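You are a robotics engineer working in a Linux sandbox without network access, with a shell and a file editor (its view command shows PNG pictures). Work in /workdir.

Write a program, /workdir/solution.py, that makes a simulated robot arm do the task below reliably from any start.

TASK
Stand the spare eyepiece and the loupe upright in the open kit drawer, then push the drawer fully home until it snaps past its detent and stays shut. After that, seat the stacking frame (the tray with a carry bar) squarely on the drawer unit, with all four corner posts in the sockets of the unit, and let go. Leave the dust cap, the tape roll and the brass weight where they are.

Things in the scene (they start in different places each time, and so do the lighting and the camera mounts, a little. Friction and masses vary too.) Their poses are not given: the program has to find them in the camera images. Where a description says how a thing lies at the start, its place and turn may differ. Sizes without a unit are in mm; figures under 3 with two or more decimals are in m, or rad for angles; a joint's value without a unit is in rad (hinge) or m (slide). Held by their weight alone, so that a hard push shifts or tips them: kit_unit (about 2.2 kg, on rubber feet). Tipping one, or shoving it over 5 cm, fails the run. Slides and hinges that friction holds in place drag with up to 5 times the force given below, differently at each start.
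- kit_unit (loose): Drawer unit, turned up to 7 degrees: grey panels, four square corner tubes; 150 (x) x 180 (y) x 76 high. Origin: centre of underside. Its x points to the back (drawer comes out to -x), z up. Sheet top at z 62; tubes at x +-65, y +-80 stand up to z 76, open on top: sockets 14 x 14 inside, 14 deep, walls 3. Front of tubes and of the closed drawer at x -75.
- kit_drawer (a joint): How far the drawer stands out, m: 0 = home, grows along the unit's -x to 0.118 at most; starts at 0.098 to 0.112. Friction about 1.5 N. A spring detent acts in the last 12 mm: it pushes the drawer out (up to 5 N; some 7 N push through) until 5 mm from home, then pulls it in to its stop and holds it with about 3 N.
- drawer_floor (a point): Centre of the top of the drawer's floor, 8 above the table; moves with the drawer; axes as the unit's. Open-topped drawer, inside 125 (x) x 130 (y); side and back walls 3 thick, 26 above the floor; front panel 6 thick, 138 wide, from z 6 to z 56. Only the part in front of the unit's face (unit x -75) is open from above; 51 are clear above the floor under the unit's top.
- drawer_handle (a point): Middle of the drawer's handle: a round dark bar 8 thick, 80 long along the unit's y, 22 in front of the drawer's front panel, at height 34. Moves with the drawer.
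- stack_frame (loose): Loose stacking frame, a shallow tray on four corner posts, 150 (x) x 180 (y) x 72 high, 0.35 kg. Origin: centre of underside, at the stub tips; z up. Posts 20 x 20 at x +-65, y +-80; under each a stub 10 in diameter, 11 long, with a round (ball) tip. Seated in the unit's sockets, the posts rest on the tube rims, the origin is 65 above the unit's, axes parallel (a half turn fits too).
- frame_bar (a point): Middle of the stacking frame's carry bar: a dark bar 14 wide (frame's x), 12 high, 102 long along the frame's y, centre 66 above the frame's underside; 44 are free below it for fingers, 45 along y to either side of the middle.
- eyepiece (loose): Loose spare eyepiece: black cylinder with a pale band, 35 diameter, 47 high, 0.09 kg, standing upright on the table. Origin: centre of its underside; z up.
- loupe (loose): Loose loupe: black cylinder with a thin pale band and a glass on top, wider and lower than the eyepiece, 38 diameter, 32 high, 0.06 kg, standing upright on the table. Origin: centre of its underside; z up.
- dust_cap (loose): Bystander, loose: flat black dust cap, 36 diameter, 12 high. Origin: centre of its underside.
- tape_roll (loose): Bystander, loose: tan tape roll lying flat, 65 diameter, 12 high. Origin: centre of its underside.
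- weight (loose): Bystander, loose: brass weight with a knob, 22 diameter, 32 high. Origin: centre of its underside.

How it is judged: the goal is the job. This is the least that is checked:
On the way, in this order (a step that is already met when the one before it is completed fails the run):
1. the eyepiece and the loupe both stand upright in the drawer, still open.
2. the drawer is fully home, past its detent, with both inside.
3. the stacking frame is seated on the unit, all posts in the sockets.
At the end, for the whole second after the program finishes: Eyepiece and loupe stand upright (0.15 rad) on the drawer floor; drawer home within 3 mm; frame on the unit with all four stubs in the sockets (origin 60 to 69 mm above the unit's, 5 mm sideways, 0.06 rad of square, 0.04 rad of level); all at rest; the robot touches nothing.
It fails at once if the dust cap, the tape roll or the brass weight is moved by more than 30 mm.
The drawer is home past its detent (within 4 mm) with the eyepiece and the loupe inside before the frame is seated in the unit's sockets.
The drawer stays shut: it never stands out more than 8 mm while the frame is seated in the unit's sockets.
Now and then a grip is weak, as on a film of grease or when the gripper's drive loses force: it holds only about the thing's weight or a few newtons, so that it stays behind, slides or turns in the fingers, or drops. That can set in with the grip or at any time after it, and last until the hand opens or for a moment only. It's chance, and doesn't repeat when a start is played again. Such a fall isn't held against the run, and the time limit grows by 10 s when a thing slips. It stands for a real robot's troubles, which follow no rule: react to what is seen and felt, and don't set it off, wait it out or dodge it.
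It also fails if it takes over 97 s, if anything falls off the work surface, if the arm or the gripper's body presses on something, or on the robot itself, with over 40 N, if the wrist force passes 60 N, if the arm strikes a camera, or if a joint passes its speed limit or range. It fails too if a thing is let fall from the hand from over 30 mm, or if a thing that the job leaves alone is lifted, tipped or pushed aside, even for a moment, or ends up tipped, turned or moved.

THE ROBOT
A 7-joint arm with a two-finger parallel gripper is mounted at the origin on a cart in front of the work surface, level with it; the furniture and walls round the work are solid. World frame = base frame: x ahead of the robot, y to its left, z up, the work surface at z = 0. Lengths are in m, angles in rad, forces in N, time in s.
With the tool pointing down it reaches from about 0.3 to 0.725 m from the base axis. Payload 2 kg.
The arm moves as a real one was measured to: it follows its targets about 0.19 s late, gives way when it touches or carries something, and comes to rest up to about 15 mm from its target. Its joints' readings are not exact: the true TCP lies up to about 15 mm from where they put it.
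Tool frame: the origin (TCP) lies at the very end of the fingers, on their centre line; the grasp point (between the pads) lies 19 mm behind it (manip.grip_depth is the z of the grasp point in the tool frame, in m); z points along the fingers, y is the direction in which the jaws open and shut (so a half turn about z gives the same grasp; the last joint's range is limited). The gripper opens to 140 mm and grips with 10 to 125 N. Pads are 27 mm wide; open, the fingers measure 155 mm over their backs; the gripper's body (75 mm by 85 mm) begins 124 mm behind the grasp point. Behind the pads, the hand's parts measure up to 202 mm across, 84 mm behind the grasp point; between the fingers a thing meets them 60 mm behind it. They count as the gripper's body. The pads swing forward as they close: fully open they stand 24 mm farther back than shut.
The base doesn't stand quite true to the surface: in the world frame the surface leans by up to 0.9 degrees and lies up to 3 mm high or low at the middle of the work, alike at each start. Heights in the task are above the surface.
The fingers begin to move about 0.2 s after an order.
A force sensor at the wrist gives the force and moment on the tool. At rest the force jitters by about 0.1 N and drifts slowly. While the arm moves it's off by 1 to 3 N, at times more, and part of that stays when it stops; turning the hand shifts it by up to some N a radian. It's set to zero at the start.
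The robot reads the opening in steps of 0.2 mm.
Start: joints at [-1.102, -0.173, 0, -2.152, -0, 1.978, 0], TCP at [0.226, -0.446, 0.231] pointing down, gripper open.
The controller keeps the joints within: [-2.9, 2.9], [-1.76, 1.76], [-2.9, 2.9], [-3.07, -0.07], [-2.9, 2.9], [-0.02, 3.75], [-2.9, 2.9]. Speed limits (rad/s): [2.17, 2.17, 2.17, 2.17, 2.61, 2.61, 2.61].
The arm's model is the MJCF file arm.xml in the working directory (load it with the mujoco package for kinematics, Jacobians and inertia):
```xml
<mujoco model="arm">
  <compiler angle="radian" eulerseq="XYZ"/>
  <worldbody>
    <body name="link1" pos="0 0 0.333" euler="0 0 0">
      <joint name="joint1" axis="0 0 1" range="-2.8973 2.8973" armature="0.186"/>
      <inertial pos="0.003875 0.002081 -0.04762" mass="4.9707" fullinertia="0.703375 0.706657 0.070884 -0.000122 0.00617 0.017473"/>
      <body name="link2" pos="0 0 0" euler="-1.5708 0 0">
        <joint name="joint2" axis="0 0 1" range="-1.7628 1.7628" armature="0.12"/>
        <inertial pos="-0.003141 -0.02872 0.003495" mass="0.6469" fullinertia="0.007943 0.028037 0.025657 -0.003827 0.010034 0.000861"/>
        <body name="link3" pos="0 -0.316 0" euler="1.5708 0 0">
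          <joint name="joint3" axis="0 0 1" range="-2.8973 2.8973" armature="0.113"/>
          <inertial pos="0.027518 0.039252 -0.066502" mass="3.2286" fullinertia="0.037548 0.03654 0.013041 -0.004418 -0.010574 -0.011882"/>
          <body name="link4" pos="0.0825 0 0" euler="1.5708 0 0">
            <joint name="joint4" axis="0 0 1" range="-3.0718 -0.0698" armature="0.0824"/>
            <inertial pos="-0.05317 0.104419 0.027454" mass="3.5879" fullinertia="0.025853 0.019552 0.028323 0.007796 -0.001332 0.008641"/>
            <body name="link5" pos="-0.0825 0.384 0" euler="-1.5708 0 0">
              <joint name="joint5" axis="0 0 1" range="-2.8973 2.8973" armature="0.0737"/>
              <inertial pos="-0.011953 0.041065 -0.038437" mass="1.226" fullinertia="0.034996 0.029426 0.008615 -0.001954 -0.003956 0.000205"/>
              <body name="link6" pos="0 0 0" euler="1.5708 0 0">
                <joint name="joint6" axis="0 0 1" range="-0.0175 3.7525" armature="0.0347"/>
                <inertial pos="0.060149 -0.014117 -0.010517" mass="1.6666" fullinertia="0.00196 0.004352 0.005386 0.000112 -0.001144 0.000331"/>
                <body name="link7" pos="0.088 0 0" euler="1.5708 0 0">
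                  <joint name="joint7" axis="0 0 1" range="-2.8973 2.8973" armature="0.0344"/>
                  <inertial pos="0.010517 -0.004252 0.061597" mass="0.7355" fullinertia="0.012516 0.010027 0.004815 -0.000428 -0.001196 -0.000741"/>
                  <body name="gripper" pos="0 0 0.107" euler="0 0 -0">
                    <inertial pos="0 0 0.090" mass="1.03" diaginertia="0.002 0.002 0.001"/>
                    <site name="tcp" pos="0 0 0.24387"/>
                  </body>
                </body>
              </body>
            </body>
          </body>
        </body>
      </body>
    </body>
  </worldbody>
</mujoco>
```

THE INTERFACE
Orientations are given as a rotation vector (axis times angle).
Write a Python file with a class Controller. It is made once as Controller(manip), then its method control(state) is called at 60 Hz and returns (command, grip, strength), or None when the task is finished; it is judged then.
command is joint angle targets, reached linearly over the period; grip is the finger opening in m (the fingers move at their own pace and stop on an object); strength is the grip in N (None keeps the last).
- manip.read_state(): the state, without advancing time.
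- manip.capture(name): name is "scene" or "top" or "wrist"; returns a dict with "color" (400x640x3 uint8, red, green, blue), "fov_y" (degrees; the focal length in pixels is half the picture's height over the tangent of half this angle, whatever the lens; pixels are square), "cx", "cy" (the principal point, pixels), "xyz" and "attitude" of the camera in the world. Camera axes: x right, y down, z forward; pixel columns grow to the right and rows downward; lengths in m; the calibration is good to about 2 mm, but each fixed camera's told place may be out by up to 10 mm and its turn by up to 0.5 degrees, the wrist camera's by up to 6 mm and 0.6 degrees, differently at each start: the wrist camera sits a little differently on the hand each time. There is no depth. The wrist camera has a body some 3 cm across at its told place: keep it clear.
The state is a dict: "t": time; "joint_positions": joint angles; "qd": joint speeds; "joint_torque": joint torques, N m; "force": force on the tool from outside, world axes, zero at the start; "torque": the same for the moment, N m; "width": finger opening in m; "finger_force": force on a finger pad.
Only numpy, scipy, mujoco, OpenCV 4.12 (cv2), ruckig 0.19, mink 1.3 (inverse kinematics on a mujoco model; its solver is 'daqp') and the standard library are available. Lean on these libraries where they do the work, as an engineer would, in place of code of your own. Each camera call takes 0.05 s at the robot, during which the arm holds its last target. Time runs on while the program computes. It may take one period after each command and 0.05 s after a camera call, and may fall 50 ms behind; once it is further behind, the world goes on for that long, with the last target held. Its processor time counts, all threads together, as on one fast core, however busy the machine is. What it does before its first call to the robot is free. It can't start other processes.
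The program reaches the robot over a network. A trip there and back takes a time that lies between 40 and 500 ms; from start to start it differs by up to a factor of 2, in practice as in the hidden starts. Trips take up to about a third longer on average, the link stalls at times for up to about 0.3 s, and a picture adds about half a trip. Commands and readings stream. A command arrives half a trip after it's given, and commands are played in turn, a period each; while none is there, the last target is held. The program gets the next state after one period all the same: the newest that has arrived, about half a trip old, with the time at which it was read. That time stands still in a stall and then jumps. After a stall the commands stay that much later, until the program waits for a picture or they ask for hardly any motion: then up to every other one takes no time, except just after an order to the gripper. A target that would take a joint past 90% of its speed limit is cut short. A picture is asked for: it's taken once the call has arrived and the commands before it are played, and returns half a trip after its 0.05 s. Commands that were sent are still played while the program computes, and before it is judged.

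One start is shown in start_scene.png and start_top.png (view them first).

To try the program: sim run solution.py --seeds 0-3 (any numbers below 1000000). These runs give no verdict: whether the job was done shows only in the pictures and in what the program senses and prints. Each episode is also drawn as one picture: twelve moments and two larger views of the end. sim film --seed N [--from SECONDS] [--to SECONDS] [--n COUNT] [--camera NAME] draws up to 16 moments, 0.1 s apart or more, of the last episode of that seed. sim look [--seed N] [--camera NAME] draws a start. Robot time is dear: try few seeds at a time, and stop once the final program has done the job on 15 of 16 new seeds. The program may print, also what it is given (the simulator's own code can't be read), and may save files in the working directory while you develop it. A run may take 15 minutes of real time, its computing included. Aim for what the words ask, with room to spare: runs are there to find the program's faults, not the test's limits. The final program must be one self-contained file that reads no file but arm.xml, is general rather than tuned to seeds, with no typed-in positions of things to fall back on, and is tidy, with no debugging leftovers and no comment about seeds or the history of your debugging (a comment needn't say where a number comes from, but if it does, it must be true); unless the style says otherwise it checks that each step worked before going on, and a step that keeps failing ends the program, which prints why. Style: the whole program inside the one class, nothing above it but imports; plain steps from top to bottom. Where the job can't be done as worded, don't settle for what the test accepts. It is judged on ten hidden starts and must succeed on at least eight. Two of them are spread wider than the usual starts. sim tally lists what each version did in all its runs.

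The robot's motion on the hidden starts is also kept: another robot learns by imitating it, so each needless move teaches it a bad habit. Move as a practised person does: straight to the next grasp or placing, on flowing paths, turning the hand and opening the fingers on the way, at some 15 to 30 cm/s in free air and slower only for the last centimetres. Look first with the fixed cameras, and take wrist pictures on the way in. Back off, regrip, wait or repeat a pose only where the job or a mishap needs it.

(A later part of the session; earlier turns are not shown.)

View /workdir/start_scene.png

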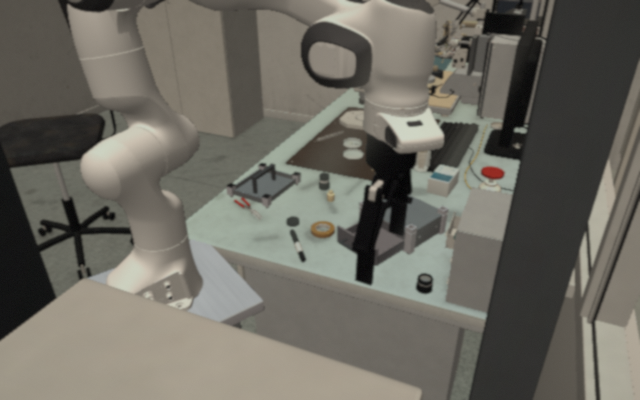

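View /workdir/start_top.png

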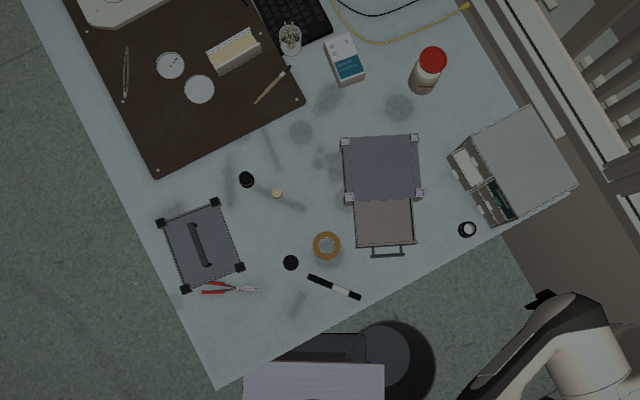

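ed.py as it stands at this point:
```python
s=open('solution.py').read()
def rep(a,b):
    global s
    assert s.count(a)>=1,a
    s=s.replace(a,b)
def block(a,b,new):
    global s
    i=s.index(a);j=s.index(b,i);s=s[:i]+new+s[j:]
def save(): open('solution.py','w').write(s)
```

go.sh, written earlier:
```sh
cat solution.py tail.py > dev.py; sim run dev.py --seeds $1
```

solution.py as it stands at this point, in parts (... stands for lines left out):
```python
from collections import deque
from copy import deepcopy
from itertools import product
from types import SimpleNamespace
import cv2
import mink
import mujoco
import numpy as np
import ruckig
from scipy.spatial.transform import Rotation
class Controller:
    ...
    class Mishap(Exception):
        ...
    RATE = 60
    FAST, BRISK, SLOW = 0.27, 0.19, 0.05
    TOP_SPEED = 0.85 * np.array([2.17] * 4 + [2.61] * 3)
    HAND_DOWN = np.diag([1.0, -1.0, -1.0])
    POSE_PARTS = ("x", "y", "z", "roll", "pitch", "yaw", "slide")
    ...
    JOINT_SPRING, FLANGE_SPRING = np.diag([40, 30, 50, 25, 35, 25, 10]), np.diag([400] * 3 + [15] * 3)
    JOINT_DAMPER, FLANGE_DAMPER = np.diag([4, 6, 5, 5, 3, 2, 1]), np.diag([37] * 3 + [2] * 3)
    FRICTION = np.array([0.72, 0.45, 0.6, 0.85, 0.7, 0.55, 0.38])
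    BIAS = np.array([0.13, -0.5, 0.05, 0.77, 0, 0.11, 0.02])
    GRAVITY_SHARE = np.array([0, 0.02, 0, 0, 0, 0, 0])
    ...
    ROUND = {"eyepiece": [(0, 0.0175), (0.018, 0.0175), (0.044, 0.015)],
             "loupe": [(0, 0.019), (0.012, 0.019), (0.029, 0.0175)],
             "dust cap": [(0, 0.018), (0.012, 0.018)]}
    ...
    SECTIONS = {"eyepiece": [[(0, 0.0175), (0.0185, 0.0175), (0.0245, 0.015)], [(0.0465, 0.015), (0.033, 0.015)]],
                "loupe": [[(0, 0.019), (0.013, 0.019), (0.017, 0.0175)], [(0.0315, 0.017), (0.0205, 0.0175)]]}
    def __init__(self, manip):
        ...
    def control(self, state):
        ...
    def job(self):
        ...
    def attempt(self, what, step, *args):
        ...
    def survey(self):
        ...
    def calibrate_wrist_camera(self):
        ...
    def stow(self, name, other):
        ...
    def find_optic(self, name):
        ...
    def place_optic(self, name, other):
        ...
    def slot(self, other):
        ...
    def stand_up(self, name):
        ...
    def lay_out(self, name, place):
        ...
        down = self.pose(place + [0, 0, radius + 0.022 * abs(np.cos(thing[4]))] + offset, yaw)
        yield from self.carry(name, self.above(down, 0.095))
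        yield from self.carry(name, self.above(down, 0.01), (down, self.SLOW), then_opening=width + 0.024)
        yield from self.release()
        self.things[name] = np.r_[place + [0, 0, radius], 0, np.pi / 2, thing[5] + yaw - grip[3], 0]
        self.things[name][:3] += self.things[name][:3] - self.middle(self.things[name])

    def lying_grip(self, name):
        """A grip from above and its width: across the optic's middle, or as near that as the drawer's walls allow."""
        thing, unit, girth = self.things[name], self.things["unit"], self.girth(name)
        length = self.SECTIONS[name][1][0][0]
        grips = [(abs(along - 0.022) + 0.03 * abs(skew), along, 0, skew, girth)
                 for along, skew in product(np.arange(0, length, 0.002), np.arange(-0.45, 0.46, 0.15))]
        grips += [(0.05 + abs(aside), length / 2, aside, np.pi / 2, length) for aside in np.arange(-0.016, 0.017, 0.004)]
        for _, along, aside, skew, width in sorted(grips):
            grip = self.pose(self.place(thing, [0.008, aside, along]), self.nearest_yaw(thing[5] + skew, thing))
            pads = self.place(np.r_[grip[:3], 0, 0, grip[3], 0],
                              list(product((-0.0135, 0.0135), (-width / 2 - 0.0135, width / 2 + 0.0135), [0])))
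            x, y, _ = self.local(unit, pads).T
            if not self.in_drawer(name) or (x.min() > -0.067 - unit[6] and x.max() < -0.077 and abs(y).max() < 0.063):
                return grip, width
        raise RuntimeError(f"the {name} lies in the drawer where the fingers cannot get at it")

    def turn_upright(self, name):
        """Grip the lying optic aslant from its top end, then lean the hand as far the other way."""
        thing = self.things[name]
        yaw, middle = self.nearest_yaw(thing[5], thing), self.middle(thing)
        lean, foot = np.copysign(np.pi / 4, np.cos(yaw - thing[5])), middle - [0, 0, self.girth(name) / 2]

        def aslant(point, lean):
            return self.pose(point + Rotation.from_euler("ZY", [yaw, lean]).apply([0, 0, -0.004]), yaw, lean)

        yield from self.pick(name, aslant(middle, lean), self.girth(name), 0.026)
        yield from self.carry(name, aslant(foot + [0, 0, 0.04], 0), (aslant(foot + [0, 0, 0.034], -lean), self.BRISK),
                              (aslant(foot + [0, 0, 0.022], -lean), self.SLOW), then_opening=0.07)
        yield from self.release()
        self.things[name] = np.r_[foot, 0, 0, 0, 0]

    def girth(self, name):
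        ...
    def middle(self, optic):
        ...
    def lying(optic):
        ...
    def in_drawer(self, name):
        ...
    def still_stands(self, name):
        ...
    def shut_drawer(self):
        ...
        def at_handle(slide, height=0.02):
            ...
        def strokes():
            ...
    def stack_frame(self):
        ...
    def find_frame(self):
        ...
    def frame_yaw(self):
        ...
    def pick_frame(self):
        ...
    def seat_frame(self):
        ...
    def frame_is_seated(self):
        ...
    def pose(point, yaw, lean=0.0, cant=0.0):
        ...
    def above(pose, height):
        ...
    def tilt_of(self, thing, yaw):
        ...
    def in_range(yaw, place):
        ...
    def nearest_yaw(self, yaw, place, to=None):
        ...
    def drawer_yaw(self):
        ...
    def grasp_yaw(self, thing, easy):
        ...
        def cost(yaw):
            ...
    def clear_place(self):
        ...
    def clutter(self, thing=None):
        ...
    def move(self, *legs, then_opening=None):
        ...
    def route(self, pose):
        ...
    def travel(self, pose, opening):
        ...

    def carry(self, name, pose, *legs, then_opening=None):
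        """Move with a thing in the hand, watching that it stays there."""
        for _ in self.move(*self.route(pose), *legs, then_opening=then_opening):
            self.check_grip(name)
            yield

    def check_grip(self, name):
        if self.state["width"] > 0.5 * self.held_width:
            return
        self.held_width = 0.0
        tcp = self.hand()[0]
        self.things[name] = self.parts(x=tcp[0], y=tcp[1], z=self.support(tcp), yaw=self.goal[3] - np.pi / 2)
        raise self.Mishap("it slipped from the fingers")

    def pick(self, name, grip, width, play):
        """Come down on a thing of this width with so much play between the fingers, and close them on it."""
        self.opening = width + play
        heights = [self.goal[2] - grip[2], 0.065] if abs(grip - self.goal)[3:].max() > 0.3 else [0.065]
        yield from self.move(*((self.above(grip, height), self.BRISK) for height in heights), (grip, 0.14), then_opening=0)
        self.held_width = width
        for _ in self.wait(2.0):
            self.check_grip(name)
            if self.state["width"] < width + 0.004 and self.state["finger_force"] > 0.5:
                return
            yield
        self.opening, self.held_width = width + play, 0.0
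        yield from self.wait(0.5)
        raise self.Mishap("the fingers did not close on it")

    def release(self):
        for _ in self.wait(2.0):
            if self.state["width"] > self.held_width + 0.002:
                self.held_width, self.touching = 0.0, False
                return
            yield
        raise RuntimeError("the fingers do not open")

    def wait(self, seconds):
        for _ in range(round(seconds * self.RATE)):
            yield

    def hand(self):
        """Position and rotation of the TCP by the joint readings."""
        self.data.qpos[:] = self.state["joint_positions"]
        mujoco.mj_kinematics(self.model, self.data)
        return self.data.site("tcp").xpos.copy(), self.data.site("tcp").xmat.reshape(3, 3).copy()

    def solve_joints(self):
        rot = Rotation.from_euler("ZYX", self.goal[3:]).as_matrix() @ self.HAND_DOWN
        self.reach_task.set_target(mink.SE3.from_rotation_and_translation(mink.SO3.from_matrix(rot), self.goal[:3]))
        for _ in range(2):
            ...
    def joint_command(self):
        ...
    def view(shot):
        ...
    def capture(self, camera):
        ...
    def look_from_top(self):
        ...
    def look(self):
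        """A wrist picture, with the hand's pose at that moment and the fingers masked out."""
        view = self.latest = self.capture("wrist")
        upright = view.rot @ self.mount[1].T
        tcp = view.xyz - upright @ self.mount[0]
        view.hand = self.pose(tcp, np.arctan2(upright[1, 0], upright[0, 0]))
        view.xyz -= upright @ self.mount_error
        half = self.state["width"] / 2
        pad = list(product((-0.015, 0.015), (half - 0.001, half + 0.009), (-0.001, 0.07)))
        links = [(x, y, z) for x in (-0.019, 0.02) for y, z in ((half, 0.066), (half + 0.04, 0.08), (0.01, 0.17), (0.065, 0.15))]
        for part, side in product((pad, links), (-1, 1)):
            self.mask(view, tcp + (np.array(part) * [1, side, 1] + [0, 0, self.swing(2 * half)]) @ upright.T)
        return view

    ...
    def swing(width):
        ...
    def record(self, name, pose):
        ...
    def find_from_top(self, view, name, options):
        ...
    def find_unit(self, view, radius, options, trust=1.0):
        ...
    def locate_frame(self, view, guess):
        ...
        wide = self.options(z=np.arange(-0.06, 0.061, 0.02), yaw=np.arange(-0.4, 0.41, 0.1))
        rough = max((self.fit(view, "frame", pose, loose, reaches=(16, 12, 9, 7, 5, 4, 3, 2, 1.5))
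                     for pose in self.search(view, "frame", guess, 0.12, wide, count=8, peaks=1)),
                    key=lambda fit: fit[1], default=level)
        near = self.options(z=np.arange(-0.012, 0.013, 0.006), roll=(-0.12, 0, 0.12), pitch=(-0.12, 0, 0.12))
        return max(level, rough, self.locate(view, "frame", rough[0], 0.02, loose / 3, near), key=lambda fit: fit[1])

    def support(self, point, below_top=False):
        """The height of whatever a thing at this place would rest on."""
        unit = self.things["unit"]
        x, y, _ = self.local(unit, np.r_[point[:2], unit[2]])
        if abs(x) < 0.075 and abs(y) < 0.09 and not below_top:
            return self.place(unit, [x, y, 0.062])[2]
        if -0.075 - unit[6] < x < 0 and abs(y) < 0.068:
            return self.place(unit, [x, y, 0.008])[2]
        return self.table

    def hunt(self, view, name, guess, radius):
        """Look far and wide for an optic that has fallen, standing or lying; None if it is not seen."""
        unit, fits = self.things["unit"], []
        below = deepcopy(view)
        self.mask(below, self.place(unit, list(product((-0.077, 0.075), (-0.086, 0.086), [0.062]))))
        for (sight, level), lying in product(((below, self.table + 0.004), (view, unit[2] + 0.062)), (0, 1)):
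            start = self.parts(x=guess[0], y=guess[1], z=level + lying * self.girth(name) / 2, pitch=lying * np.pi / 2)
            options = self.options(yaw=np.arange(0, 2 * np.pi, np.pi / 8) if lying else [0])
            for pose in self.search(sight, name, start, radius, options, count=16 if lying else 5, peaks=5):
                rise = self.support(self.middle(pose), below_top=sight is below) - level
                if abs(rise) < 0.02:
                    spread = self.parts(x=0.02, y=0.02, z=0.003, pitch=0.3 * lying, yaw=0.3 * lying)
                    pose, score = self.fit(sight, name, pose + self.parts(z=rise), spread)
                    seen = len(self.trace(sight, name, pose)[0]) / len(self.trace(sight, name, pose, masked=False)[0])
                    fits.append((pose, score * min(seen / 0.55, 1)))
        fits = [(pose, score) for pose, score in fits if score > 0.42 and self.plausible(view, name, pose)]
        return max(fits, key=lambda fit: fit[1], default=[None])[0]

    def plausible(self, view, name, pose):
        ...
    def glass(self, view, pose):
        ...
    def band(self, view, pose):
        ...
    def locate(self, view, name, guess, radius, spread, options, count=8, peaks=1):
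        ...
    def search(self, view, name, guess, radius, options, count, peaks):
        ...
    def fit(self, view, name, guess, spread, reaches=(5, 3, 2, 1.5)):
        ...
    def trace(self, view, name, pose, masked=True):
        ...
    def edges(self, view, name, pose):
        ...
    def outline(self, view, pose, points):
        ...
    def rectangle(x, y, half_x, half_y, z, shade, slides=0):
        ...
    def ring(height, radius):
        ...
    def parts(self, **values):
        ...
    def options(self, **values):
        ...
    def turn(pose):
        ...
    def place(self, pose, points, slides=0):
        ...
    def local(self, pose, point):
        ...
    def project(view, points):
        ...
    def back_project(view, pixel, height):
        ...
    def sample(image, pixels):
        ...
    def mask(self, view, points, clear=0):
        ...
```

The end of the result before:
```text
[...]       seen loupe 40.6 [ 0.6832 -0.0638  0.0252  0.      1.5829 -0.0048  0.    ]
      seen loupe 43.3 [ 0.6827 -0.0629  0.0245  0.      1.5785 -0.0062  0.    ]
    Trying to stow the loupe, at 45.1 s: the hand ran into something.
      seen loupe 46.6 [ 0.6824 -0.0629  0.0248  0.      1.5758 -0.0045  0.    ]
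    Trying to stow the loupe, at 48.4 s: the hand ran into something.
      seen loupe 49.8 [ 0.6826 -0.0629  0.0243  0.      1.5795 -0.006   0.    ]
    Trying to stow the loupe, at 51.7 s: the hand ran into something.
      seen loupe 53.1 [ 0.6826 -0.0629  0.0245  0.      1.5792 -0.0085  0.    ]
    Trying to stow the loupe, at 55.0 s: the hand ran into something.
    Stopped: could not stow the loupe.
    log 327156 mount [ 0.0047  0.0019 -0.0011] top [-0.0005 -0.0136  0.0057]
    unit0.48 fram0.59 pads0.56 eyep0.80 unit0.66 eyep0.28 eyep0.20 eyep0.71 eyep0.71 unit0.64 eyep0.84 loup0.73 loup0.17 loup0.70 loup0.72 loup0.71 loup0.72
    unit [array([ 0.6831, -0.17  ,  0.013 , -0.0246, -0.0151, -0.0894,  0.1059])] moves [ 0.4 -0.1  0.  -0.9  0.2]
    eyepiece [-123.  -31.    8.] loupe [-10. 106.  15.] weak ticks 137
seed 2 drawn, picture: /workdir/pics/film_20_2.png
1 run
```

```bash
cd /workdir; python - <<'E'
from ed import *
block("    def lying_grip","    def turn_upright",'''    def lying_grip(self, name):
        """A grip from above and its width: across the optic's middle if the fingers have room, else wherever they do."""
        thing, girth, length = self.things[name], self.girth(name), self.SECTIONS[name][1][0][0]
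        level = self.support(self.middle(thing), below_top=self.in_drawer(name))
        grips = [(abs(along - 0.022) + 0.03 * abs(skew), along, 0, skew, girth)
                 for along, skew in product(np.arange(0, length, 0.002), np.arange(-0.45, 0.46, 0.15))]
        grips += [(0.05 + abs(aside), length / 2, aside, np.pi / 2, length) for aside in np.arange(-0.016, 0.017, 0.004)]
        for _, along, aside, skew, width in sorted(grips):
            grip = self.pose(self.place(thing, [0.008, aside, along]), self.nearest_yaw(thing[5] + skew, thing))
            corners = list(product((-0.0155, 0.0155), np.array([-1, -0.6, 0.6, 1]) * (width / 2 + 0.0155), [0]))
            if all(self.support(corner) < level + 0.005 for corner in self.place(np.r_[grip[:3], 0, 0, grip[3], 0], corners)):
                return grip, width
        raise RuntimeError(f"the {name} lies where the fingers cannot get at it")

''')
block("    def support(","    def hunt(",'''    def support(self, point, below_top=False):
        """The height of what is at a place: the unit's top, the drawer's floor or walls, or the table."""
        unit = self.things["unit"]
        x, y, _ = self.local(unit, np.r_[point[:2], unit[2]])
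        if abs(x) < 0.075 and abs(y) < 0.09 and not below_top:
            return self.place(unit, [x, y, 0.062])[2]
        if -0.069 - unit[6] < x < 0 and abs(y) < 0.065:
            return self.place(unit, [x, y, 0.008])[2]
        if -0.075 - unit[6] < x < 0 and abs(y) < 0.069 or -0.101 - unit[6] < x < 0 and abs(y) < 0.04:
            return self.place(unit, [x, y, 0.034])[2]
        return self.table

''')
rep("count=16 if lying else 5","count=30 if lying else 5")
save()
E
sed -n 1,520p solution.py; awk 'length>125' solution.py | wc -l
```

```text
from collections import deque
from copy import deepcopy
from itertools import product
from types import SimpleNamespace

import cv2
import mink
import mujoco
import numpy as np
import ruckig
from scipy.spatial.transform import Rotation


class Controller:
    """Stows two optics in the kit drawer, shuts it and seats the stacking frame on the unit.

    A hand pose is (x, y, z, yaw, lean, cant): lean is about the line of the jaws, cant across it.
    A thing's pose is (x, y, z, roll, pitch, yaw, slide): slide is how far the drawer stands out.
    The steps are generators that yield once per control period.
    """

    class Mishap(Exception):
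        """Something went wrong that another try may put right."""

    RATE = 60
    FAST, BRISK, SLOW = 0.27, 0.19, 0.05
    TOP_SPEED = 0.85 * np.array([2.17] * 4 + [2.61] * 3)
    HAND_DOWN = np.diag([1.0, -1.0, -1.0])
    POSE_PARTS = ("x", "y", "z", "roll", "pitch", "yaw", "slide")

    # The arm acts as springs and dampers at its joints and flange, with dry friction and a bias torque.
    JOINT_SPRING, FLANGE_SPRING = np.diag([40, 30, 50, 25, 35, 25, 10]), np.diag([400] * 3 + [15] * 3)
    JOINT_DAMPER, FLANGE_DAMPER = np.diag([4, 6, 5, 5, 3, 2, 1]), np.diag([37] * 3 + [2] * 3)
    FRICTION = np.array([0.72, 0.45, 0.6, 0.85, 0.7, 0.55, 0.38])
    BIAS = np.array([0.13, -0.5, 0.05, 0.77, 0, 0.11, 0.02])
    GRAVITY_SHARE = np.array([0, 0.02, 0, 0, 0, 0, 0])

    # The outlines of the round things, as rings of (height, radius).
    ROUND = {"eyepiece": [(0, 0.0175), (0.018, 0.0175), (0.044, 0.015)],
             "loupe": [(0, 0.019), (0.012, 0.019), (0.029, 0.0175)],
             "dust cap": [(0, 0.018), (0.012, 0.018)]}
    # A lying optic shows two black sections, each given from its outer end to the pale band.
    SECTIONS = {"eyepiece": [[(0, 0.0175), (0.0185, 0.0175), (0.0245, 0.015)], [(0.0465, 0.015), (0.033, 0.015)]],
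                "loupe": [[(0, 0.019), (0.013, 0.019), (0.017, 0.0175)], [(0.0315, 0.017), (0.0205, 0.0175)]]}

    def __init__(self, manip):
        cv2.setNumThreads(1)
        self.manip = manip
        self.model = mujoco.MjModel.from_xml_path("arm.xml")
        self.model.joint("joint4").range[1] = -0.6  # keeps the elbow from locking straight
        self.data = mujoco.MjData(self.model)
        self.arm = mink.Configuration(self.model)
        self.reach_task = mink.FrameTask("tcp", "site", position_cost=1.0, orientation_cost=0.3)
        self.elbow_task = mink.PostureTask(self.model, cost=[0, 0, 0.05, 0, 0, 0, 0])
        self.elbow_task.set_target(np.zeros(7))
        self.limits = [mink.ConfigurationLimit(self.model, min_distance_from_limits=0.05)]

        self.state = manip.read_state()
        self.arm.update(self.state["joint_positions"])
        self.command = self.arm.q
        tcp, rot = self.hand()
        self.parked = self.pose(tcp, np.arctan2(rot[1, 0], rot[0, 0]))
        self.goal, self.velocity = self.parked.copy(), np.zeros(6)
        self.opening, self.strength = self.state["width"], 40
        self.planned = deque([self.solve_joints()] * self.RATE, maxlen=self.RATE)
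        self.forces = deque(maxlen=4)
        self.lag, self.usual_lag = 12.0, self.RATE
        self.drag, self.trim, self.load = np.zeros(7), np.zeros(7), np.zeros(3)
        self.touching = self.stalled = False

        self.held_width = self.grip_height = 0.0
        self.things, self.cap_in_doubt = {}, False
        self.top_error, self.table = np.zeros(3), 0.0
        self.top = self.latest = self.mount = self.mount_error = None
        self.steps = self.job()

    def control(self, state):
        self.stalled, self.state, before = state["t"] <= self.state["t"], state, self.goal
        self.forces.append(np.linalg.norm(state["force"]))
        try:
            next(self.steps)
        except StopIteration:
            return None
        except RuntimeError as why:
            print(f"Stopped: {why}.")
            return None
        self.velocity = (self.goal - before) * self.RATE
        return self.joint_command(), self.opening, self.strength

    # ------------------------------------------------------------------ the job

    def job(self):
        self.survey()
        self.calibrate_wrist_camera()
        first, second = sorted(("eyepiece", "loupe"), key=lambda name: self.things[name][1])
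        yield from self.attempt(f"stow the {first}", self.stow, first, second)
        yield from self.attempt(f"stow the {second}", self.stow, second, first)
        if not self.still_stands(first):
            yield from self.attempt(f"stow the {first} again", self.stow, first, second)
        yield from self.attempt("shut the drawer", self.shut_drawer)
        yield from self.attempt("seat the frame", self.stack_frame)
        print("Done: both optics stand in the shut drawer and the frame is seated.")

    def attempt(self, what, step, *args):
        """Run a step until it works; a step that keeps failing ends the job."""
        for _ in range(5):
            try:
                return (yield from step(*args))
            except self.Mishap as mishap:
                print(f"Trying to {what}, at {self.state['t']:.1f} s: {mishap}.")
                self.touching, self.load = False, np.zeros(3)
        raise RuntimeError(f"could not {what}")

    def survey(self):
        """Find the unit, the frame and the round things in the top picture."""
        view = self.top = self.view(self.manip.capture("top"))
        self.things["unit"] = self.find_from_top(view, "unit", self.options(yaw=np.arange(-0.24, 0.25, 0.06), slide=[0.105]))
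        self.things["frame"] = self.find_from_top(view, "frame", self.options(yaw=np.arange(0, np.pi, 0.09)))
        discs = []
        for guess in self.search(view, "dust cap", self.parts(x=0.52), 0.45, self.options(), count=6, peaks=6):
            fits = {name: self.fit(view, name, guess, self.parts(x=0.02, y=0.02)) for name in self.ROUND}
            if max(score for _, score in fits.values()) > 0.55:
                discs.append(fits)
        if len(discs) < 2:
            raise RuntimeError("the optics are not in the top picture")
        discs.sort(key=lambda fits: self.glass(view, fits["loupe"][0]))
        self.things["loupe"] = discs.pop()["loupe"][0]
        discs = sorted(discs, key=lambda fits: -max(fits["eyepiece"][1], fits["dust cap"][1]))[:2]
        discs.sort(key=lambda fits: -self.band(view, fits["dust cap"][0]) - 0.2 * (fits["eyepiece"][1] - fits["dust cap"][1]))
        for name, fits in zip(("eyepiece", "dust cap"), discs):
            self.things[name] = fits[name][0]
        self.cap_in_doubt = "dust cap" in self.things

    def calibrate_wrist_camera(self):
        """The fingertips show how far the wrist camera sits from its told place."""
        view = self.view(self.manip.capture("wrist"))
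        tcp, rot = self.hand()
        upright = rot @ self.HAND_DOWN
        self.mount = view.xyz, view.rot = (view.xyz - tcp) @ upright, upright.T @ view.rot
        expected = self.parts(z=self.swing(self.state["width"]), slide=self.state["width"])
        pads, score = self.locate(view, "pads", expected, 0.012, self.parts(x=0.005, y=0.005, z=0.005, yaw=0.01),
                                  self.options(z=(-0.004, 0, 0.004)))
        self.mount_error = (pads - expected)[:3] * (score > 0.3)

    # ------------------------------------------------------------------ the optics

    def stow(self, name, other):
        if not self.held_width:
            yield from self.find_optic(name)
            yield from self.stand_up(name)
            if self.in_drawer(name):
                return
            thing = self.things[name]
            grip = self.pose(thing[:3] + [0, 0, 0.01], self.grasp_yaw(thing, self.goal[3]))
            yield from self.pick(name, grip, self.girth(name), 0.026)
            self.grip_height = self.hand()[0][2] - thing[2]
        yield from self.place_optic(name, other)
        yield from self.find_optic(name)
        if self.lying(self.things[name]) or not self.in_drawer(name):
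            raise self.Mishap("it does not stand in the drawer")

    def find_optic(self, name):
        """Go over the place where the optic should be and see it from there; if it has strayed, follow it."""
        spread = self.parts(x=0.02, y=0.02, z=0.008)
        for _ in range(4):
            guess = self.things[name]
            if self.in_drawer(name):
                yield from self.travel(self.pose(guess[:3] + [0, 0, 0.11], self.goal[3]), max(self.opening, 0.058))
            else:
                yaw = self.grasp_yaw(guess, self.drawer_yaw())
                yield from self.travel(self.pose(guess[:3] + [0, 0, 0.13], yaw), 0.09)
            view = self.look()
            thing, score = self.locate(view, name, guess, 0.05, spread, self.options(), peaks=2)
            if name == "eyepiece" and self.cap_in_doubt:
                self.cap_in_doubt = False
                if self.fit(view, "dust cap", thing, spread)[1] > score + 0.1:
                    self.things[name], self.things["dust cap"] = self.things["dust cap"], guess
                    continue
            if score < 0.55 or self.lying(thing) or not self.plausible(view, name, thing):
                thing = self.hunt(view, name, guess, 0.2)
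            if thing is None:
                yield from self.travel(self.parked, 0.09)
                thing = self.hunt(self.look_from_top(), name, self.parts(x=0.52, z=self.table), 0.45)
            if thing is None:
                break
            self.record(name, thing)
            if np.linalg.norm(thing[:2] - self.goal[:2]) < 0.06:
                return
        raise RuntimeError(f"the {name} is not to be found")

    def place_optic(self, name, other):
        yaw = self.drawer_yaw()
        yield from self.carry(name, self.pose(self.slot(other) + [0, 0, self.grip_height + 0.083], yaw))
        self.find_unit(self.look(), 0.04, self.options(z=np.arange(-0.008, 0.013, 0.004)))
        self.check_grip(name)
        down = self.pose(self.slot(other) + [0, 0, self.grip_height - 0.001], yaw)
        yield from self.carry(name, self.above(down, 0.008), (down, self.SLOW), then_opening=0.058)
        yield from self.release()
        self.things[name] = np.r_[self.slot(other), self.things["unit"][3:6], 0]

    def slot(self, other):
        """A free standing place in the drawer, in the middle of the part that is open from above."""
        unit, y = self.things["unit"], -0.031
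        if self.in_drawer(other):
            taken = self.local(unit, self.things[other][:3])[1]
            y = -np.copysign(np.clip(0.06 - abs(taken), 0.031, 0.041), taken)
        return self.place(unit, [-0.072 - unit[6] / 2, y, 0.008])

    def stand_up(self, name):
        """If the optic has fallen over, lay it across the arm's reach in a clear place and turn it upright there."""
        for _ in range(4):
            if not self.lying(self.things[name]):
                return
            thing, place = self.things[name], self.clear_place()
            if np.linalg.norm(self.middle(thing)[:2] - place[:2]) < 0.02 and abs(np.cos(thing[5])) < 0.35:
                yield from self.turn_upright(name)
            else:
                yield from self.lay_out(name, place)
            yield from self.find_optic(name)
        if self.lying(self.things[name]):
            raise RuntimeError(f"the {name} keeps falling over")

    def lay_out(self, name, place):
        thing, radius = self.things[name], self.girth(name) / 2
        grip, width = self.lying_grip(name)
        yield from self.pick(name, grip, width, 0.012)
        if self.in_drawer(name):
            unit = self.things["unit"]
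            under_top = max(self.local(unit, self.middle(thing))[0] + 0.11, 0)
            yield from self.carry(name, self.pose(grip[:3] - under_top * self.turn(unit)[:, 0] + [0, 0, 0.004], grip[3]))
        yaw = self.nearest_yaw(grip[3] + np.pi / 2 - thing[5], place)
        offset = Rotation.from_euler("z", yaw - grip[3]).apply(grip[:3] - self.middle(thing))
        down = self.pose(place + [0, 0, radius + 0.022 * abs(np.cos(thing[4]))] + offset, yaw)
        yield from self.carry(name, self.above(down, 0.095))
        yield from self.carry(name, self.above(down, 0.01), (down, self.SLOW), then_opening=width + 0.024)
        yield from self.release()
        self.things[name] = np.r_[place + [0, 0, radius], 0, np.pi / 2, thing[5] + yaw - grip[3], 0]
        self.things[name][:3] += self.things[name][:3] - self.middle(self.things[name])

    def lying_grip(self, name):
        """A grip from above and its width: across the optic's middle if the fingers have room, else wherever they do."""
        thing, girth, length = self.things[name], self.girth(name), self.SECTIONS[name][1][0][0]
        level = self.support(self.middle(thing), below_top=self.in_drawer(name))
        grips = [(abs(along - 0.022) + 0.03 * abs(skew), along, 0, skew, girth)
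                 for along, skew in product(np.arange(0, length, 0.002), np.arange(-0.45, 0.46, 0.15))]
        grips += [(0.05 + abs(aside), length / 2, aside, np.pi / 2, length) for aside in np.arange(-0.016, 0.017, 0.004)]
        for _, along, aside, skew, width in sorted(grips):
            grip = self.pose(self.place(thing, [0.008, aside, along]), self.nearest_yaw(thing[5] + skew, thing))
            corners = list(product((-0.0155, 0.0155), np.array([-1, -0.6, 0.6, 1]) * (width / 2 + 0.0155), [0]))
            if all(self.support(corner) < level + 0.005 for corner in self.place(np.r_[grip[:3], 0, 0, grip[3], 0], corners)):
                return grip, width
        raise RuntimeError(f"the {name} lies where the fingers cannot get at it")

    def turn_upright(self, name):
        """Grip the lying optic aslant from its top end, then lean the hand as far the other way."""
        thing = self.things[name]
        yaw, middle = self.nearest_yaw(thing[5], thing), self.middle(thing)
        lean, foot = np.copysign(np.pi / 4, np.cos(yaw - thing[5])), middle - [0, 0, self.girth(name) / 2]

        def aslant(point, lean):
            return self.pose(point + Rotation.from_euler("ZY", [yaw, lean]).apply([0, 0, -0.004]), yaw, lean)

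        yield from self.pick(name, aslant(middle, lean), self.girth(name), 0.026)
        yield from self.carry(name, aslant(foot + [0, 0, 0.04], 0), (aslant(foot + [0, 0, 0.034], -lean), self.BRISK),
                              (aslant(foot + [0, 0, 0.022], -lean), self.SLOW), then_opening=0.07)
        yield from self.release()
        self.things[name] = np.r_[foot, 0, 0, 0, 0]

    def girth(self, name):
        return 2 * self.ROUND[name][0][1]

    def middle(self, optic):
        return self.place(optic, [0, 0, 0.022])

    @staticmethod
    def lying(optic):
        return optic[4] > 0.6

    def in_drawer(self, name):
        unit = self.things["unit"]
        x, y, z = self.local(unit, self.middle(self.things[name]))
        return -0.069 - unit[6] < x < -0.05 and abs(y) < 0.065 and z < 0.05

    def still_stands(self, name):
        return self.locate(self.latest, name, self.things[name], 0.015, self.parts(x=0.01, y=0.01, z=0.003), self.options())[1] > 0.5

    # ------------------------------------------------------------------ the drawer

    def shut_drawer(self):
        """Push through the detent in one go and stop at home: slow or hard pushing shoves the whole unit."""
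        unit, yaw = self.things["unit"], self.drawer_yaw()

        def at_handle(slide, height=0.02):
            """The back of the closed fingers meets the handle when the drawer stands out this far."""
            return self.pose(self.place(unit, [-0.1085 - slide, 0, height]), yaw)

        def strokes():
            start = unit[6] + 0.018
            yield from self.move((at_handle(start, 0.1), self.FAST), (at_handle(start), self.BRISK), (at_handle(-0.003), 0.1))
            yield from self.wait(self.lag / self.RATE)
            yield from self.move((at_handle(-0.035), 0.04))

        home, axis, rest = at_handle(0)[:3], self.turn(unit)[:, 0], self.state["force"]
        self.opening, friction, gap = 0, 0.0, unit[6]
        for _ in strokes():
            planned_gap, gap = (home - self.goal[:3]) @ axis, (home - self.hand()[0]) @ axis
            self.touching = self.goal[2] < home[2] + 0.004
            if self.touching:
                if gap < 0.0015 or min(self.forces) > 18:
                    break
                if planned_gap > 0.015:
                    friction += 0.12 * (np.clip((rest - self.state["force"]) @ axis, 0, 7.5) - friction)
                detent = 4.0 if 0.004 < planned_gap < 0.015 else 0.0
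                self.load = axis * (0.9 * friction + detent)
            yield
        self.touching, self.load, gap = False, np.zeros(3), max(gap, 0)

        yield from self.move((at_handle(gap + 0.016), self.BRISK), (at_handle(gap + 0.016, 0.13), self.FAST))
        self.things["unit"] = np.r_[unit[:6], gap]
        self.find_unit(self.look(), 0.04, self.options(slide=np.arange(0, 0.04, 0.006)))
        if self.things["unit"][6] > 0.002:
            raise self.Mishap(f"it stands out {1000 * self.things['unit'][6]:.0f} mm")

    # ------------------------------------------------------------------ the frame

    def stack_frame(self):
        if not self.held_width:
            yield from self.find_frame()
            if self.frame_is_seated():
                return
            yield from self.pick_frame()
        yield from self.seat_frame()
        yield from self.find_frame()
        if not self.frame_is_seated():
            raise self.Mishap("it does not sit in the sockets")

    def find_frame(self):
        """Go over the place where the frame should be and see it from there; if it has strayed, follow it."""
        for _ in range(4):
            guess = self.things["frame"]
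            yield from self.travel(self.pose(guess[:3] + [0, 0, 0.135], self.frame_yaw()), 0.06)
            frame, score = self.locate_frame(self.look(), guess)
            if score < 0.42:
                yield from self.travel(self.parked, 0.06)
                fallen = self.options(z=self.table + np.array([0, 0.03, 0.065]), yaw=np.arange(0, np.pi, 0.09))
                self.things["frame"] = self.find_from_top(self.look_from_top(), "frame", fallen)
                continue
            self.things["frame"] = frame
            if np.linalg.norm(frame[:2] - self.goal[:2]) < 0.06:
                return
        raise RuntimeError("the frame is not to be found")

    def frame_yaw(self):
        """The grip on the bar that lies on the way to the hand's turn for seating."""
        frame = self.things["frame"]
        return self.nearest_yaw(frame[5] + np.pi / 2, frame, (self.goal[3] + self.things["unit"][5] + np.pi / 2) / 2)

    def pick_frame(self):
        frame = self.things["frame"]
        yaw = self.nearest_yaw(frame[5] + np.pi / 2, frame)
        grip = self.pose(self.place(frame, [0, 0, 0.044]), yaw, *self.tilt_of(frame, yaw))
        self.strength = 60
        yield from self.pick("frame", grip, 0.014, 0.03)
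        self.grip_height = 0.044 + self.hand()[0][2] - grip[2]

    def seat_frame(self):
        unit = self.things["unit"]
        self.load = np.array([0, 0, 3.4])

        # Just short of the unit, one picture shows both the leading posts and their sockets.
        yield from self.carry("frame", self.pose(self.place(unit, [0, 0.036, 0.1 + self.grip_height]), unit[5] + np.pi / 2))
        view = self.look()
        hand = view.hand
        frame, score = self.locate_frame(view, np.r_[hand[:3] - [0, 0, self.grip_height], 0, 0, hand[3] - np.pi / 2, 0])
        self.check_grip("frame")
        if score < 0.3:
            raise self.Mishap("it cannot be seen in the hand")
        self.mask(view, self.place(frame, list(product((-0.077, 0.077), (-0.092, 0.092), (0.011, 0.042)))))
        self.find_unit(view, 0.015, self.options(), trust=0.2)

        unit = self.things["unit"]
        angles = hand[3] + unit[5] - frame[5], *-self.tilt_of(frame, hand[3])
        swivel = Rotation.from_euler("ZYX", angles) * Rotation.from_euler("Z", -hand[3])
        seated = self.pose(self.place(unit, [0, 0, 0.072]) - [0, 0, 0.007] + swivel.apply(hand[:3] - frame[:3]), *angles)
        yield from self.carry("frame", self.above(seated, 0.018))
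        for _ in self.wait(0.6):
            if np.linalg.norm(self.hand()[0][:2] - seated[:2]) < 0.0015:
                break
            yield
        self.touching = True
        for _ in self.carry("frame", self.goal, (self.above(seated, -0.003), self.SLOW)):
            self.load[2] = np.interp(self.goal[2] - seated[2], (-0.003, 0.006), (0, 3.4))
            yield
        for _ in self.wait(1.0):
            if self.hand()[0][2] < seated[2] + 0.004:
                break
            yield
        else:
            raise self.Mishap("the stubs did not enter the sockets")
        self.opening = 0.06
        yield from self.release()
        self.things["frame"] = unit + self.parts(z=0.065)

    def frame_is_seated(self):
        unit, frame = self.things["unit"], self.things["frame"]
        x, y, z = self.local(unit, frame[:3])
        tilt = np.linalg.norm(self.turn(frame)[:, 2] - self.turn(unit)[:, 2])
        return np.hypot(x, y) < 0.006 and abs(z - 0.065) < 0.005 and abs(np.sin(frame[5] - unit[5])) < 0.05 and tilt < 0.05

    # ------------------------------------------------------------------ choosing poses

    @staticmethod
    def pose(point, yaw, lean=0.0, cant=0.0):
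        return np.r_[point, yaw, lean, cant]

    @staticmethod
    def above(pose, height):
        return pose + [0, 0, height, 0, 0, 0]

    def tilt_of(self, thing, yaw):
        """The lean and cant that square the hand with a thing; none if it is about level."""
        x, y, z = Rotation.from_euler("z", -yaw).apply(self.turn(thing)[:, 2])
        return np.array([np.arctan2(x, z), -np.arcsin(y)]) * (np.hypot(x, y) > 0.06)

    @staticmethod
    def in_range(yaw, place):
        return abs(np.arctan2(place[1], place[0]) - yaw) < 2.65

    def nearest_yaw(self, yaw, place, to=None):
        """Of the half turns of yaw that the last joint reaches at a place, the nearest (to the hand's, by default)."""
        turns = [turn for turn in yaw + np.pi * np.arange(-4, 5) if self.in_range(turn, place)]
        return min(turns, key=lambda turn: abs(turn - (self.goal[3] if to is None else to)))

    def drawer_yaw(self):
        """The hand's turn that puts the jaws along the drawer's slide."""
        return self.nearest_yaw(self.things["unit"][5] + np.pi / 2, self.things["unit"])

    def grasp_yaw(self, thing, easy):
        """The easy turn of the hand, unless another keeps it much clearer of what stands round the optic."""
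        if self.lying(thing):
            return self.nearest_yaw(thing[5], thing)
        clutter = self.clutter(thing)
        fingers = list(product(np.arange(-0.018, 0.019, 0.004), np.arange(0.028, 0.05, 0.003), [0.03]))
        knuckles = list(product(np.arange(-0.03, 0.031, 0.005), np.arange(0.05, 0.1, 0.005), [0.1]))

        def cost(yaw):
            near, far = (max(clutter(self.place(np.r_[thing[:3], 0, 0, turn, 0], part)).mean() for turn in (yaw, yaw + np.pi))
                         for part in (fingers, knuckles))
            return near + 3 * max(far - 0.25, 0) + 0.3 * abs(yaw - easy)

        return min((yaw for yaw in easy + np.arange(-1.5, 1.6, 0.15) if self.in_range(yaw, thing)), key=cost)

    def clear_place(self):
        """The place on the table with most room for the hand to lean to the left and right."""
        clutter = self.clutter()
        room = np.array(list(product(np.arange(-0.06, 0.061, 0.005), np.arange(-0.12, 0.121, 0.005), [0])))
        weights = np.exp(-np.hypot(room[:, 0] / 0.03, room[:, 1] / 0.04))
        places = np.array(list(product(np.arange(0.37, 0.6, 0.01), np.arange(-0.04, 0.2, 0.01), [self.table])))
        return min(places, key=lambda place: clutter(place + room) @ weights)

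    def clutter(self, thing=None):
        """A function of world points: 1 where the top picture shows something other than bare table or this thing."""
        view = deepcopy(self.top)
        view.xyz += self.top_error
        edges = cv2.magnitude(cv2.Sobel(view.grey, cv2.CV_32F, 1, 0), cv2.Sobel(view.grey, cv2.CV_32F, 0, 1)) > 0.5
        view.clear = 1 - cv2.dilate(edges.astype(np.float32), np.ones((2, 2)))
        unit, frame = self.things["unit"], self.things["frame"]
        self.mask(view, self.place(unit, list(product((-0.075, 0.075), (-0.09, 0.09), (0, 0.076)))))
        self.mask(view, self.place(unit, list(product((-0.075 - unit[6], 0), (-0.069, 0.069), (0, 0.056)))))
        self.mask(view, self.place(frame, list(product((-0.075, 0.075), (-0.09, 0.09), (0, 0.042)))))
        if thing is not None:
            self.mask(view, self.place(thing, np.vstack([self.ring(0, 0.025), self.ring(0.04, 0.024)])), 1)
        return lambda points: 1 - self.sample(view.clear, self.project(view, points)[None])[0]

    # ------------------------------------------------------------------ moving

    def move(self, *legs, then_opening=None):
        """Run through (pose, speed) legs; each begins as the last one slows, which rounds the corners.

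        Any speed left from an interrupted move fades out meanwhile. The fingers, which start late,
        get their order just before the end.
        """
        origin, coast, fade = self.goal, self.velocity, 0.3
        last, parts, begin, end = origin + coast * fade / 2, [], 0.0, 0.0
        for pose, speed in legs:
            span, last = pose - last, pose
            length = max(np.linalg.norm(span[:3]), abs(span[3]) * speed / 1.4, abs(span[4:]).max() * speed / 0.7, 1e-6)
            request, profile = ruckig.InputParameter(1), ruckig.Trajectory(1)
            request.target_position = [length]
            request.max_velocity, request.max_acceleration, request.max_jerk = [speed], [0.9], [6.0]
            ruckig.Ruckig(1).calculate(request, profile)
            begin = end - min(0.36, profile.duration / 2, (end - begin) / 2)
            end = begin + profile.duration
            parts.append((begin, profile, span / length))
        for t in np.arange(1, np.ceil(max(end, fade) * self.RATE) + 1) / self.RATE:
            u = min(t / fade, 1)
            self.goal = origin + coast * fade * (u - u ** 3 + u ** 4 / 2) + sum(
                way * profile.at_time(np.clip(t - start, 0, profile.duration))[0][0] for start, profile, way in parts)
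            if then_opening is not None and t > end - 0.12:
                self.opening = then_opening
            if min(self.forces) > 25 and legs[-1][0][2] < origin[2]:
                self.opening = self.opening or (0 if self.held_width else self.state["width"])
                raise self.Mishap("the hand ran into something")
            yield

    def route(self, pose):
        """Legs to a pose that rise before they go sideways, and go sideways before they sink."""
        if np.linalg.norm(pose[:2] - self.goal[:2]) < 0.012 and abs(pose[4] - self.goal[4]) < 0.1:
            return [(pose, self.FAST if pose[2] > self.goal[2] else self.BRISK)]
        if pose[2] > self.goal[2] + 0.03:
            return [(self.above(self.goal, pose[2] - self.goal[2]), self.FAST), (pose, self.FAST)]
        if self.held_width and pose[2] < self.goal[2] - 0.03:
            return [(self.above(pose, self.goal[2] - pose[2] - 0.01), self.BRISK), (pose, self.BRISK)]
        return [(pose, self.FAST)]

    def travel(self, pose, opening):
        """Take the empty hand to a pose, setting the fingers on the way once they are clear of things."""
        for _ in self.move(*self.route(pose)):
            if self.goal[2] > min(pose[2] - 0.01, self.table + 0.07):
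                self.opening = opening
6
```

```bash
cd /workdir; python - <<'E'
from ed import *
block("    def check_grip","    def pick(",'''    def check_grip(self, name):
        """If the fingers have shut, the thing has stayed behind or has fallen somewhere below them."""
        if self.state["width"] > 0.5 * self.held_width:
            return
        self.held_width = 0.0
        tcp, rot = self.hand()
        if np.linalg.norm(tcp[:2] - self.things[name][:2]) > 0.025:
            self.things[name] = self.parts(x=tcp[0], y=tcp[1], z=self.support(tcp), yaw=self.heading(rot) - np.pi / 2)
        raise self.Mishap("it slipped from the fingers")

''')
rep("np.arctan2(rot[1, 0], rot[0, 0])","self.heading(rot)")
rep("np.arctan2(upright[1, 0], upright[0, 0])","self.heading(upright)")
rep('''    @staticmethod
    def turn(pose):''','''    @staticmethod
    def heading(rot):
        return np.arctan2(rot[1, 0], rot[0, 0])

    @staticmethod
    def turn(pose):''')
rep('''        self.mount = view.xyz, view.rot = (view.xyz - tcp) @ upright, upright.T @ view.rot
''','''        view.xyz, view.rot = (view.xyz - tcp) @ upright, upright.T @ view.rot
        self.mount = view.xyz, view.rot
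''')
rep("x=0.52","x=self.MID_REACH")
rep("    FAST, BRISK, SLOW =","    MID_REACH = 0.52\n    FAST, BRISK, SLOW =")
rep('''        self.things["unit"] = self.find_from_top(view, "unit", self.options(yaw=np.arange(-0.24, 0.25, 0.06), slide=[0.105]))
''','''        opened = self.options(yaw=np.arange(-0.24, 0.25, 0.06), slide=[0.105])
        self.things["unit"] = self.find_from_top(view, "unit", opened)
''')
rep('''        discs.sort(key=lambda fits: -self.band(view, fits["dust cap"][0]) - 0.2 * (fits["eyepiece"][1] - fits["dust cap"][1]))
''','''        # Of the two black discs, the eyepiece shows a sliver of its band and has the longer outline.
        discs.sort(key=lambda fits: 0.2 * (fits["dust cap"][1] - fits["eyepiece"][1]) - self.band(view, fits["dust cap"][0]))
''')
rep('''        return self.locate(self.latest, name, self.things[name], 0.015, self.parts(x=0.01, y=0.01, z=0.003), self.options())[1] > 0.5
''','''        spread = self.parts(x=0.01, y=0.01, z=0.003)
        return self.locate(self.latest, name, self.things[name], 0.015, spread, self.options())[1] > 0.5
''')
rep('''        self.things[name] = np.r_[place + [0, 0, radius], 0, np.pi / 2, thing[5] + yaw - grip[3], 0]
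        self.things[name][:3] += self.things[name][:3] - self.middle(self.things[name])
''','''        laid = self.parts(pitch=np.pi / 2, yaw=thing[5] + yaw - grip[3])
        laid[:3] = place + [0, 0, radius] - self.middle(laid)
        self.things[name] = laid
''')
rep('''        x, y, z = self.local(unit, frame[:3])
        tilt = np.linalg.norm(self.turn(frame)[:, 2] - self.turn(unit)[:, 2])
        return np.hypot(x, y) < 0.006 and abs(z - 0.065) < 0.005 and abs(np.sin(frame[5] - unit[5])) < 0.05 and tilt < 0.05
''','''        x, y, z = self.local(unit, frame[:3])
        skew = abs(np.sin(frame[5] - unit[5]))
        tilt = np.linalg.norm(self.turn(frame)[:, 2] - self.turn(unit)[:, 2])
        return np.hypot(x, y) < 0.006 and abs(z - 0.065) < 0.005 and skew < 0.05 and tilt < 0.05
''')
rep('''        seated = self.pose(self.place(unit, [0, 0, 0.072]) - [0, 0, 0.007] + swivel.apply(hand[:3] - frame[:3]), *angles)
''','''        mouths = self.place(unit, [0, 0, 0.076])
        seated = self.pose(mouths - [0, 0, 0.011] + swivel.apply(hand[:3] - frame[:3]), *angles)
''')
rep('''        for _ in self.wait(0.6):
            if np.linalg.norm(self.hand()[0][:2] - seated[:2]) < 0.0015:
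                break
            yield
        self.touching = True
''','''        yield from self.until(lambda: np.linalg.norm(self.hand()[0][:2] - seated[:2]) < 0.0015, 0.6)

        # Lower the stubs in and hand the frame's weight over to the unit.
        self.touching = True
''')
rep('''        for _ in self.wait(1.0):
            if self.hand()[0][2] < seated[2] + 0.004:
                break
            yield
        else:
''','''        if not (yield from self.until(lambda: self.hand()[0][2] < seated[2] + 0.004, 1.0)):
''')
block("    def release(","    def hand(",'''    def release(self):
        if not (yield from self.until(lambda: self.state["width"] > self.held_width + 0.002, 2.0)):
            raise RuntimeError("the fingers do not open")
        self.held_width, self.touching = 0.0, False

    def until(self, done, seconds):
        for _ in self.wait(seconds):
            if done():
                return True
            yield
        return False

    def wait(self, seconds):
        for _ in range(round(seconds * self.RATE)):
            yield

''')
block("        for _ in self.wait(2.0):\n            self.check_grip(name)","    def release(",'''
        def closed():
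            self.check_grip(name)
            return self.state["width"] < width + 0.004 and self.state["finger_force"] > 0.5

        if not (yield from self.until(closed, 2.0)):
            self.opening, self.held_width = width + play, 0.0
            yield from self.wait(0.5)
            raise self.Mishap("the fingers did not close on it")

''')
save()
E
awk 'length>125' solution.py; sh go.sh 20-25
```

```text
            if all(self.support(corner) < level + 0.005 for corner in self.place(np.r_[grip[:3], 0, 0, grip[3], 0], corners)):
            yield from self.move((at_handle(start, 0.1), self.FAST), (at_handle(start), self.BRISK), (at_handle(-0.003), 0.1))
            near, far = (max(clutter(self.place(np.r_[thing[:3], 0, 0, turn, 0], part)).mean() for turn in (yaw, yaw + np.pi))
        links = [(x, y, z) for x in (-0.019, 0.02) for y, z in ((half, 0.066), (half + 0.04, 0.08), (0.01, 0.17), (0.065, 0.15))]
seed 20: ran (28.93 s, 0.84 s of it while the program computed)
  peaks (forces smoothed over 0.04 s; joint_speed as a share of its limit): {'wrist_N': 10.87, 'joint_speed': 0.67}
  printed:
    seat err [-0.3  0.4  4.9] F [-2.4 -3.4  3.6]
    frame rel [ 0.0007 -0.0029  0.0649] [ 0.0034 -0.0051 -0.0027] True
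    Done: both optics stand in the shut drawer and the frame is seated.
    log 346166 mount [0.0012 0.0008 0.0024] top [0.0084 0.0002 0.0077]
    unit0.52 fram0.62 pads0.53 loup0.84 unit0.59 loup0.77 eyep0.77 unit0.59 eyep0.83 loup0.78 unit0.66 fram0.71 fram0.56 unit0.51 fram0.66
    unit [array([ 0.7005, -0.1122,  0.0114, -0.032 , -0.006 ,  0.0185,  0.1033])] moves [ 2.1  1.7  1.3 -0.1  0.5] [  -0.2   -2.    -0.2   -3.1 -104.2] [ 1.5 -0.9 -1.3 -3.5  0. ]
    eyepiece [-124.   34.   10.] loupe [-126.  -31.   10.] weak ticks 1
seed 21: ran (28.18 s, 0.77 s of it while the program computed)
  peaks (forces smoothed over 0.04 s; joint_speed as a share of its limit): {'wrist_N': 9.45, 'joint_speed': 0.69}
  printed:
    seat err [-0.2 -0.6  2.7] F [-1.8  0.1  2.2]
    frame rel [ 0.001  -0.0044  0.0631] [-0.0168  0.0141 -0.0022] True
    Done: both optics stand in the shut drawer and the frame is seated.
    log 339566 mount [-0.0007  0.0015  0.0015] top [-0.0025 -0.0188  0.0063]
    unit0.46 fram0.52 pads0.50 eyep0.83 unit0.58 eyep0.87 loup0.74 unit0.54 loup0.84 eyep0.75 unit0.65 fram0.69 fram0.56 unit0.54 fram0.64
    unit [array([ 0.6406, -0.0437,  0.0125, -0.0144, -0.0221, -0.0855,  0.1062])] moves [ 1.6  1.2  1.4 -3.2 -0.1] [   0.6   -1.4   -0.4    1.1 -106.5] [-0.3 -3.4 -1.7  0.4  0. ]
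    eyepiece [-127.  -29.    7.] loupe [-122.   37.    9.] weak ticks 7
seed 22: ran (28.79 s, 0.79 s of it while the program computed)
  peaks (forces smoothed over 0.04 s; joint_speed as a share of its limit): {'wrist_N': 8.4, 'joint_speed': 0.72}
  printed:
    seat err [-1.  -0.4  3.5] F [-0.6  1.4  0.1]
    frame rel [ 0.0004 -0.0047  0.0633] [-0.0161  0.0079 -0.0017] True
    Done: both optics stand in the shut drawer and the frame is seated.
    log 339571 mount [ 0.0031  0.0018 -0.0022] top [ 0.0112 -0.0045  0.0059]
    unit0.52 fram0.56 pads0.50 eyep0.85 unit0.64 eyep0.86 loup0.80 unit0.58 loup0.82 eyep0.77 unit0.67 fram0.68 fram0.61 unit0.60 fram0.65
    unit [array([ 0.674 , -0.0849,  0.0122, -0.0205, -0.0142,  0.054 ,  0.1039])] moves [ 2.1  1.4  0.9 -0.4  0.1] [  -0.1   -1.1   -0.5   -1.3 -104.3] [ 1.1 -4.3 -0.5 -1.9  0. ]
    eyepiece [-124.  -28.    7.] loupe [-123.   36.    9.] weak ticks 5
seed 23: ran (30.64 s, 0.87 s of it while the program computed)
  peaks (forces smoothed over 0.04 s; joint_speed as a share of its limit): {'wrist_N': 6.7, 'joint_speed': 0.43}
  printed:
    seat err [-0.9  1.   2.7] F [-3.7  1.1 -1.3]
    frame rel [ 0.0003 -0.0017  0.0637] [ 0.0013  0.008  -0.0015] True
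    Done: both optics stand in the shut drawer and the frame is seated.
    log 323503 mount [0.003  0.0017 0.0048] top [ 0.0095 -0.0048  0.0074]
    unit0.53 fram0.67 pads0.53 loup0.83 unit0.64 loup0.82 eyep0.83 unit0.56 eyep0.85 loup0.80 unit0.65 fram0.73 fram0.69 unit0.56 fram0.70
    unit [array([ 0.6998, -0.1611,  0.0128, -0.0312, -0.0145, -0.0843,  0.1066])] moves [ 2.   1.6  1.5 -1.5  0.5] [   0.1   -2.1   -1.1   -0.  -107. ] [-0.2 -0.7 -1.5 -3.1  0. ]
    eyepiece [-124.   35.   10.] loupe [-126.  -31.   10.] weak ticks 4
seed 24: ran (21.07 s, 7.17 s of it while the program computed)
  peaks (forces smoothed over 0.04 s; joint_speed as a share of its limit): {'wrist_N': 2.37, 'joint_speed': 0.57}
  printed:
    Stopped: the loupe is not to be found.
    log 337253 mount [-0.0038 -0.0041 -0.0015] top [-0.1053 -0.0366  0.019 ]
    unit0.58 fram0.55 pads0.52 loup0.62 loup0.21 loup0.24 loup0.24
    unit [] moves
    eyepiece [-318.  225.    0.] loupe [-228. -216.   -0.] weak ticks 0
seed 25: ran (29.28 s, 0.82 s of it while the program computed)
  peaks (forces smoothed over 0.04 s; joint_speed as a share of its limit): {'wrist_N': 9.12, 'joint_speed': 0.58}
  printed:
    seat err [-1.   1.   6.8] F [-0.2  0.8 -2.2]
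    frame rel [ 0.     -0.0034  0.0637] [-0.0135 -0.0107  0.0008] True
    Done: both optics stand in the shut drawer and the frame is seated.
    log 321158 mount [ 0.0032 -0.0034  0.0006] top [ 0.0133 -0.01    0.0062]
    unit0.42 fram0.52 pads0.55 eyep0.85 unit0.64 eyep0.84 loup0.83 unit0.59 loup0.80 eyep0.77 unit0.68 fram0.71 fram0.60 unit0.53 fram0.65
    unit [array([ 0.695 , -0.1274,  0.0113, -0.0215, -0.0049, -0.0167,  0.0978])] moves [ 1.7  1.3  1.3 -0.3 -0.3] [ -0.5  -1.5  -0.3  -2.2 -97.8] [ 2.1 -3.3  0.3 -5.6  0. ]
    eyepiece [-126.  -30.    5.] loupe [-122.   34.    9.] weak ticks 5
seed 20 drawn, picture: /workdir/pics/film_26_20.png
seed 21 drawn, picture: /workdir/pics/film_26_21.png
seed 22 drawn, picture: /workdir/pics/film_26_22.png
seed 23 drawn, picture: /workdir/pics/film_26_23.png
seed 24 drawn, picture: /workdir/pics/film_26_24.png
seed 25 drawn, picture: /workdir/pics/film_26_25.png
6 run
```

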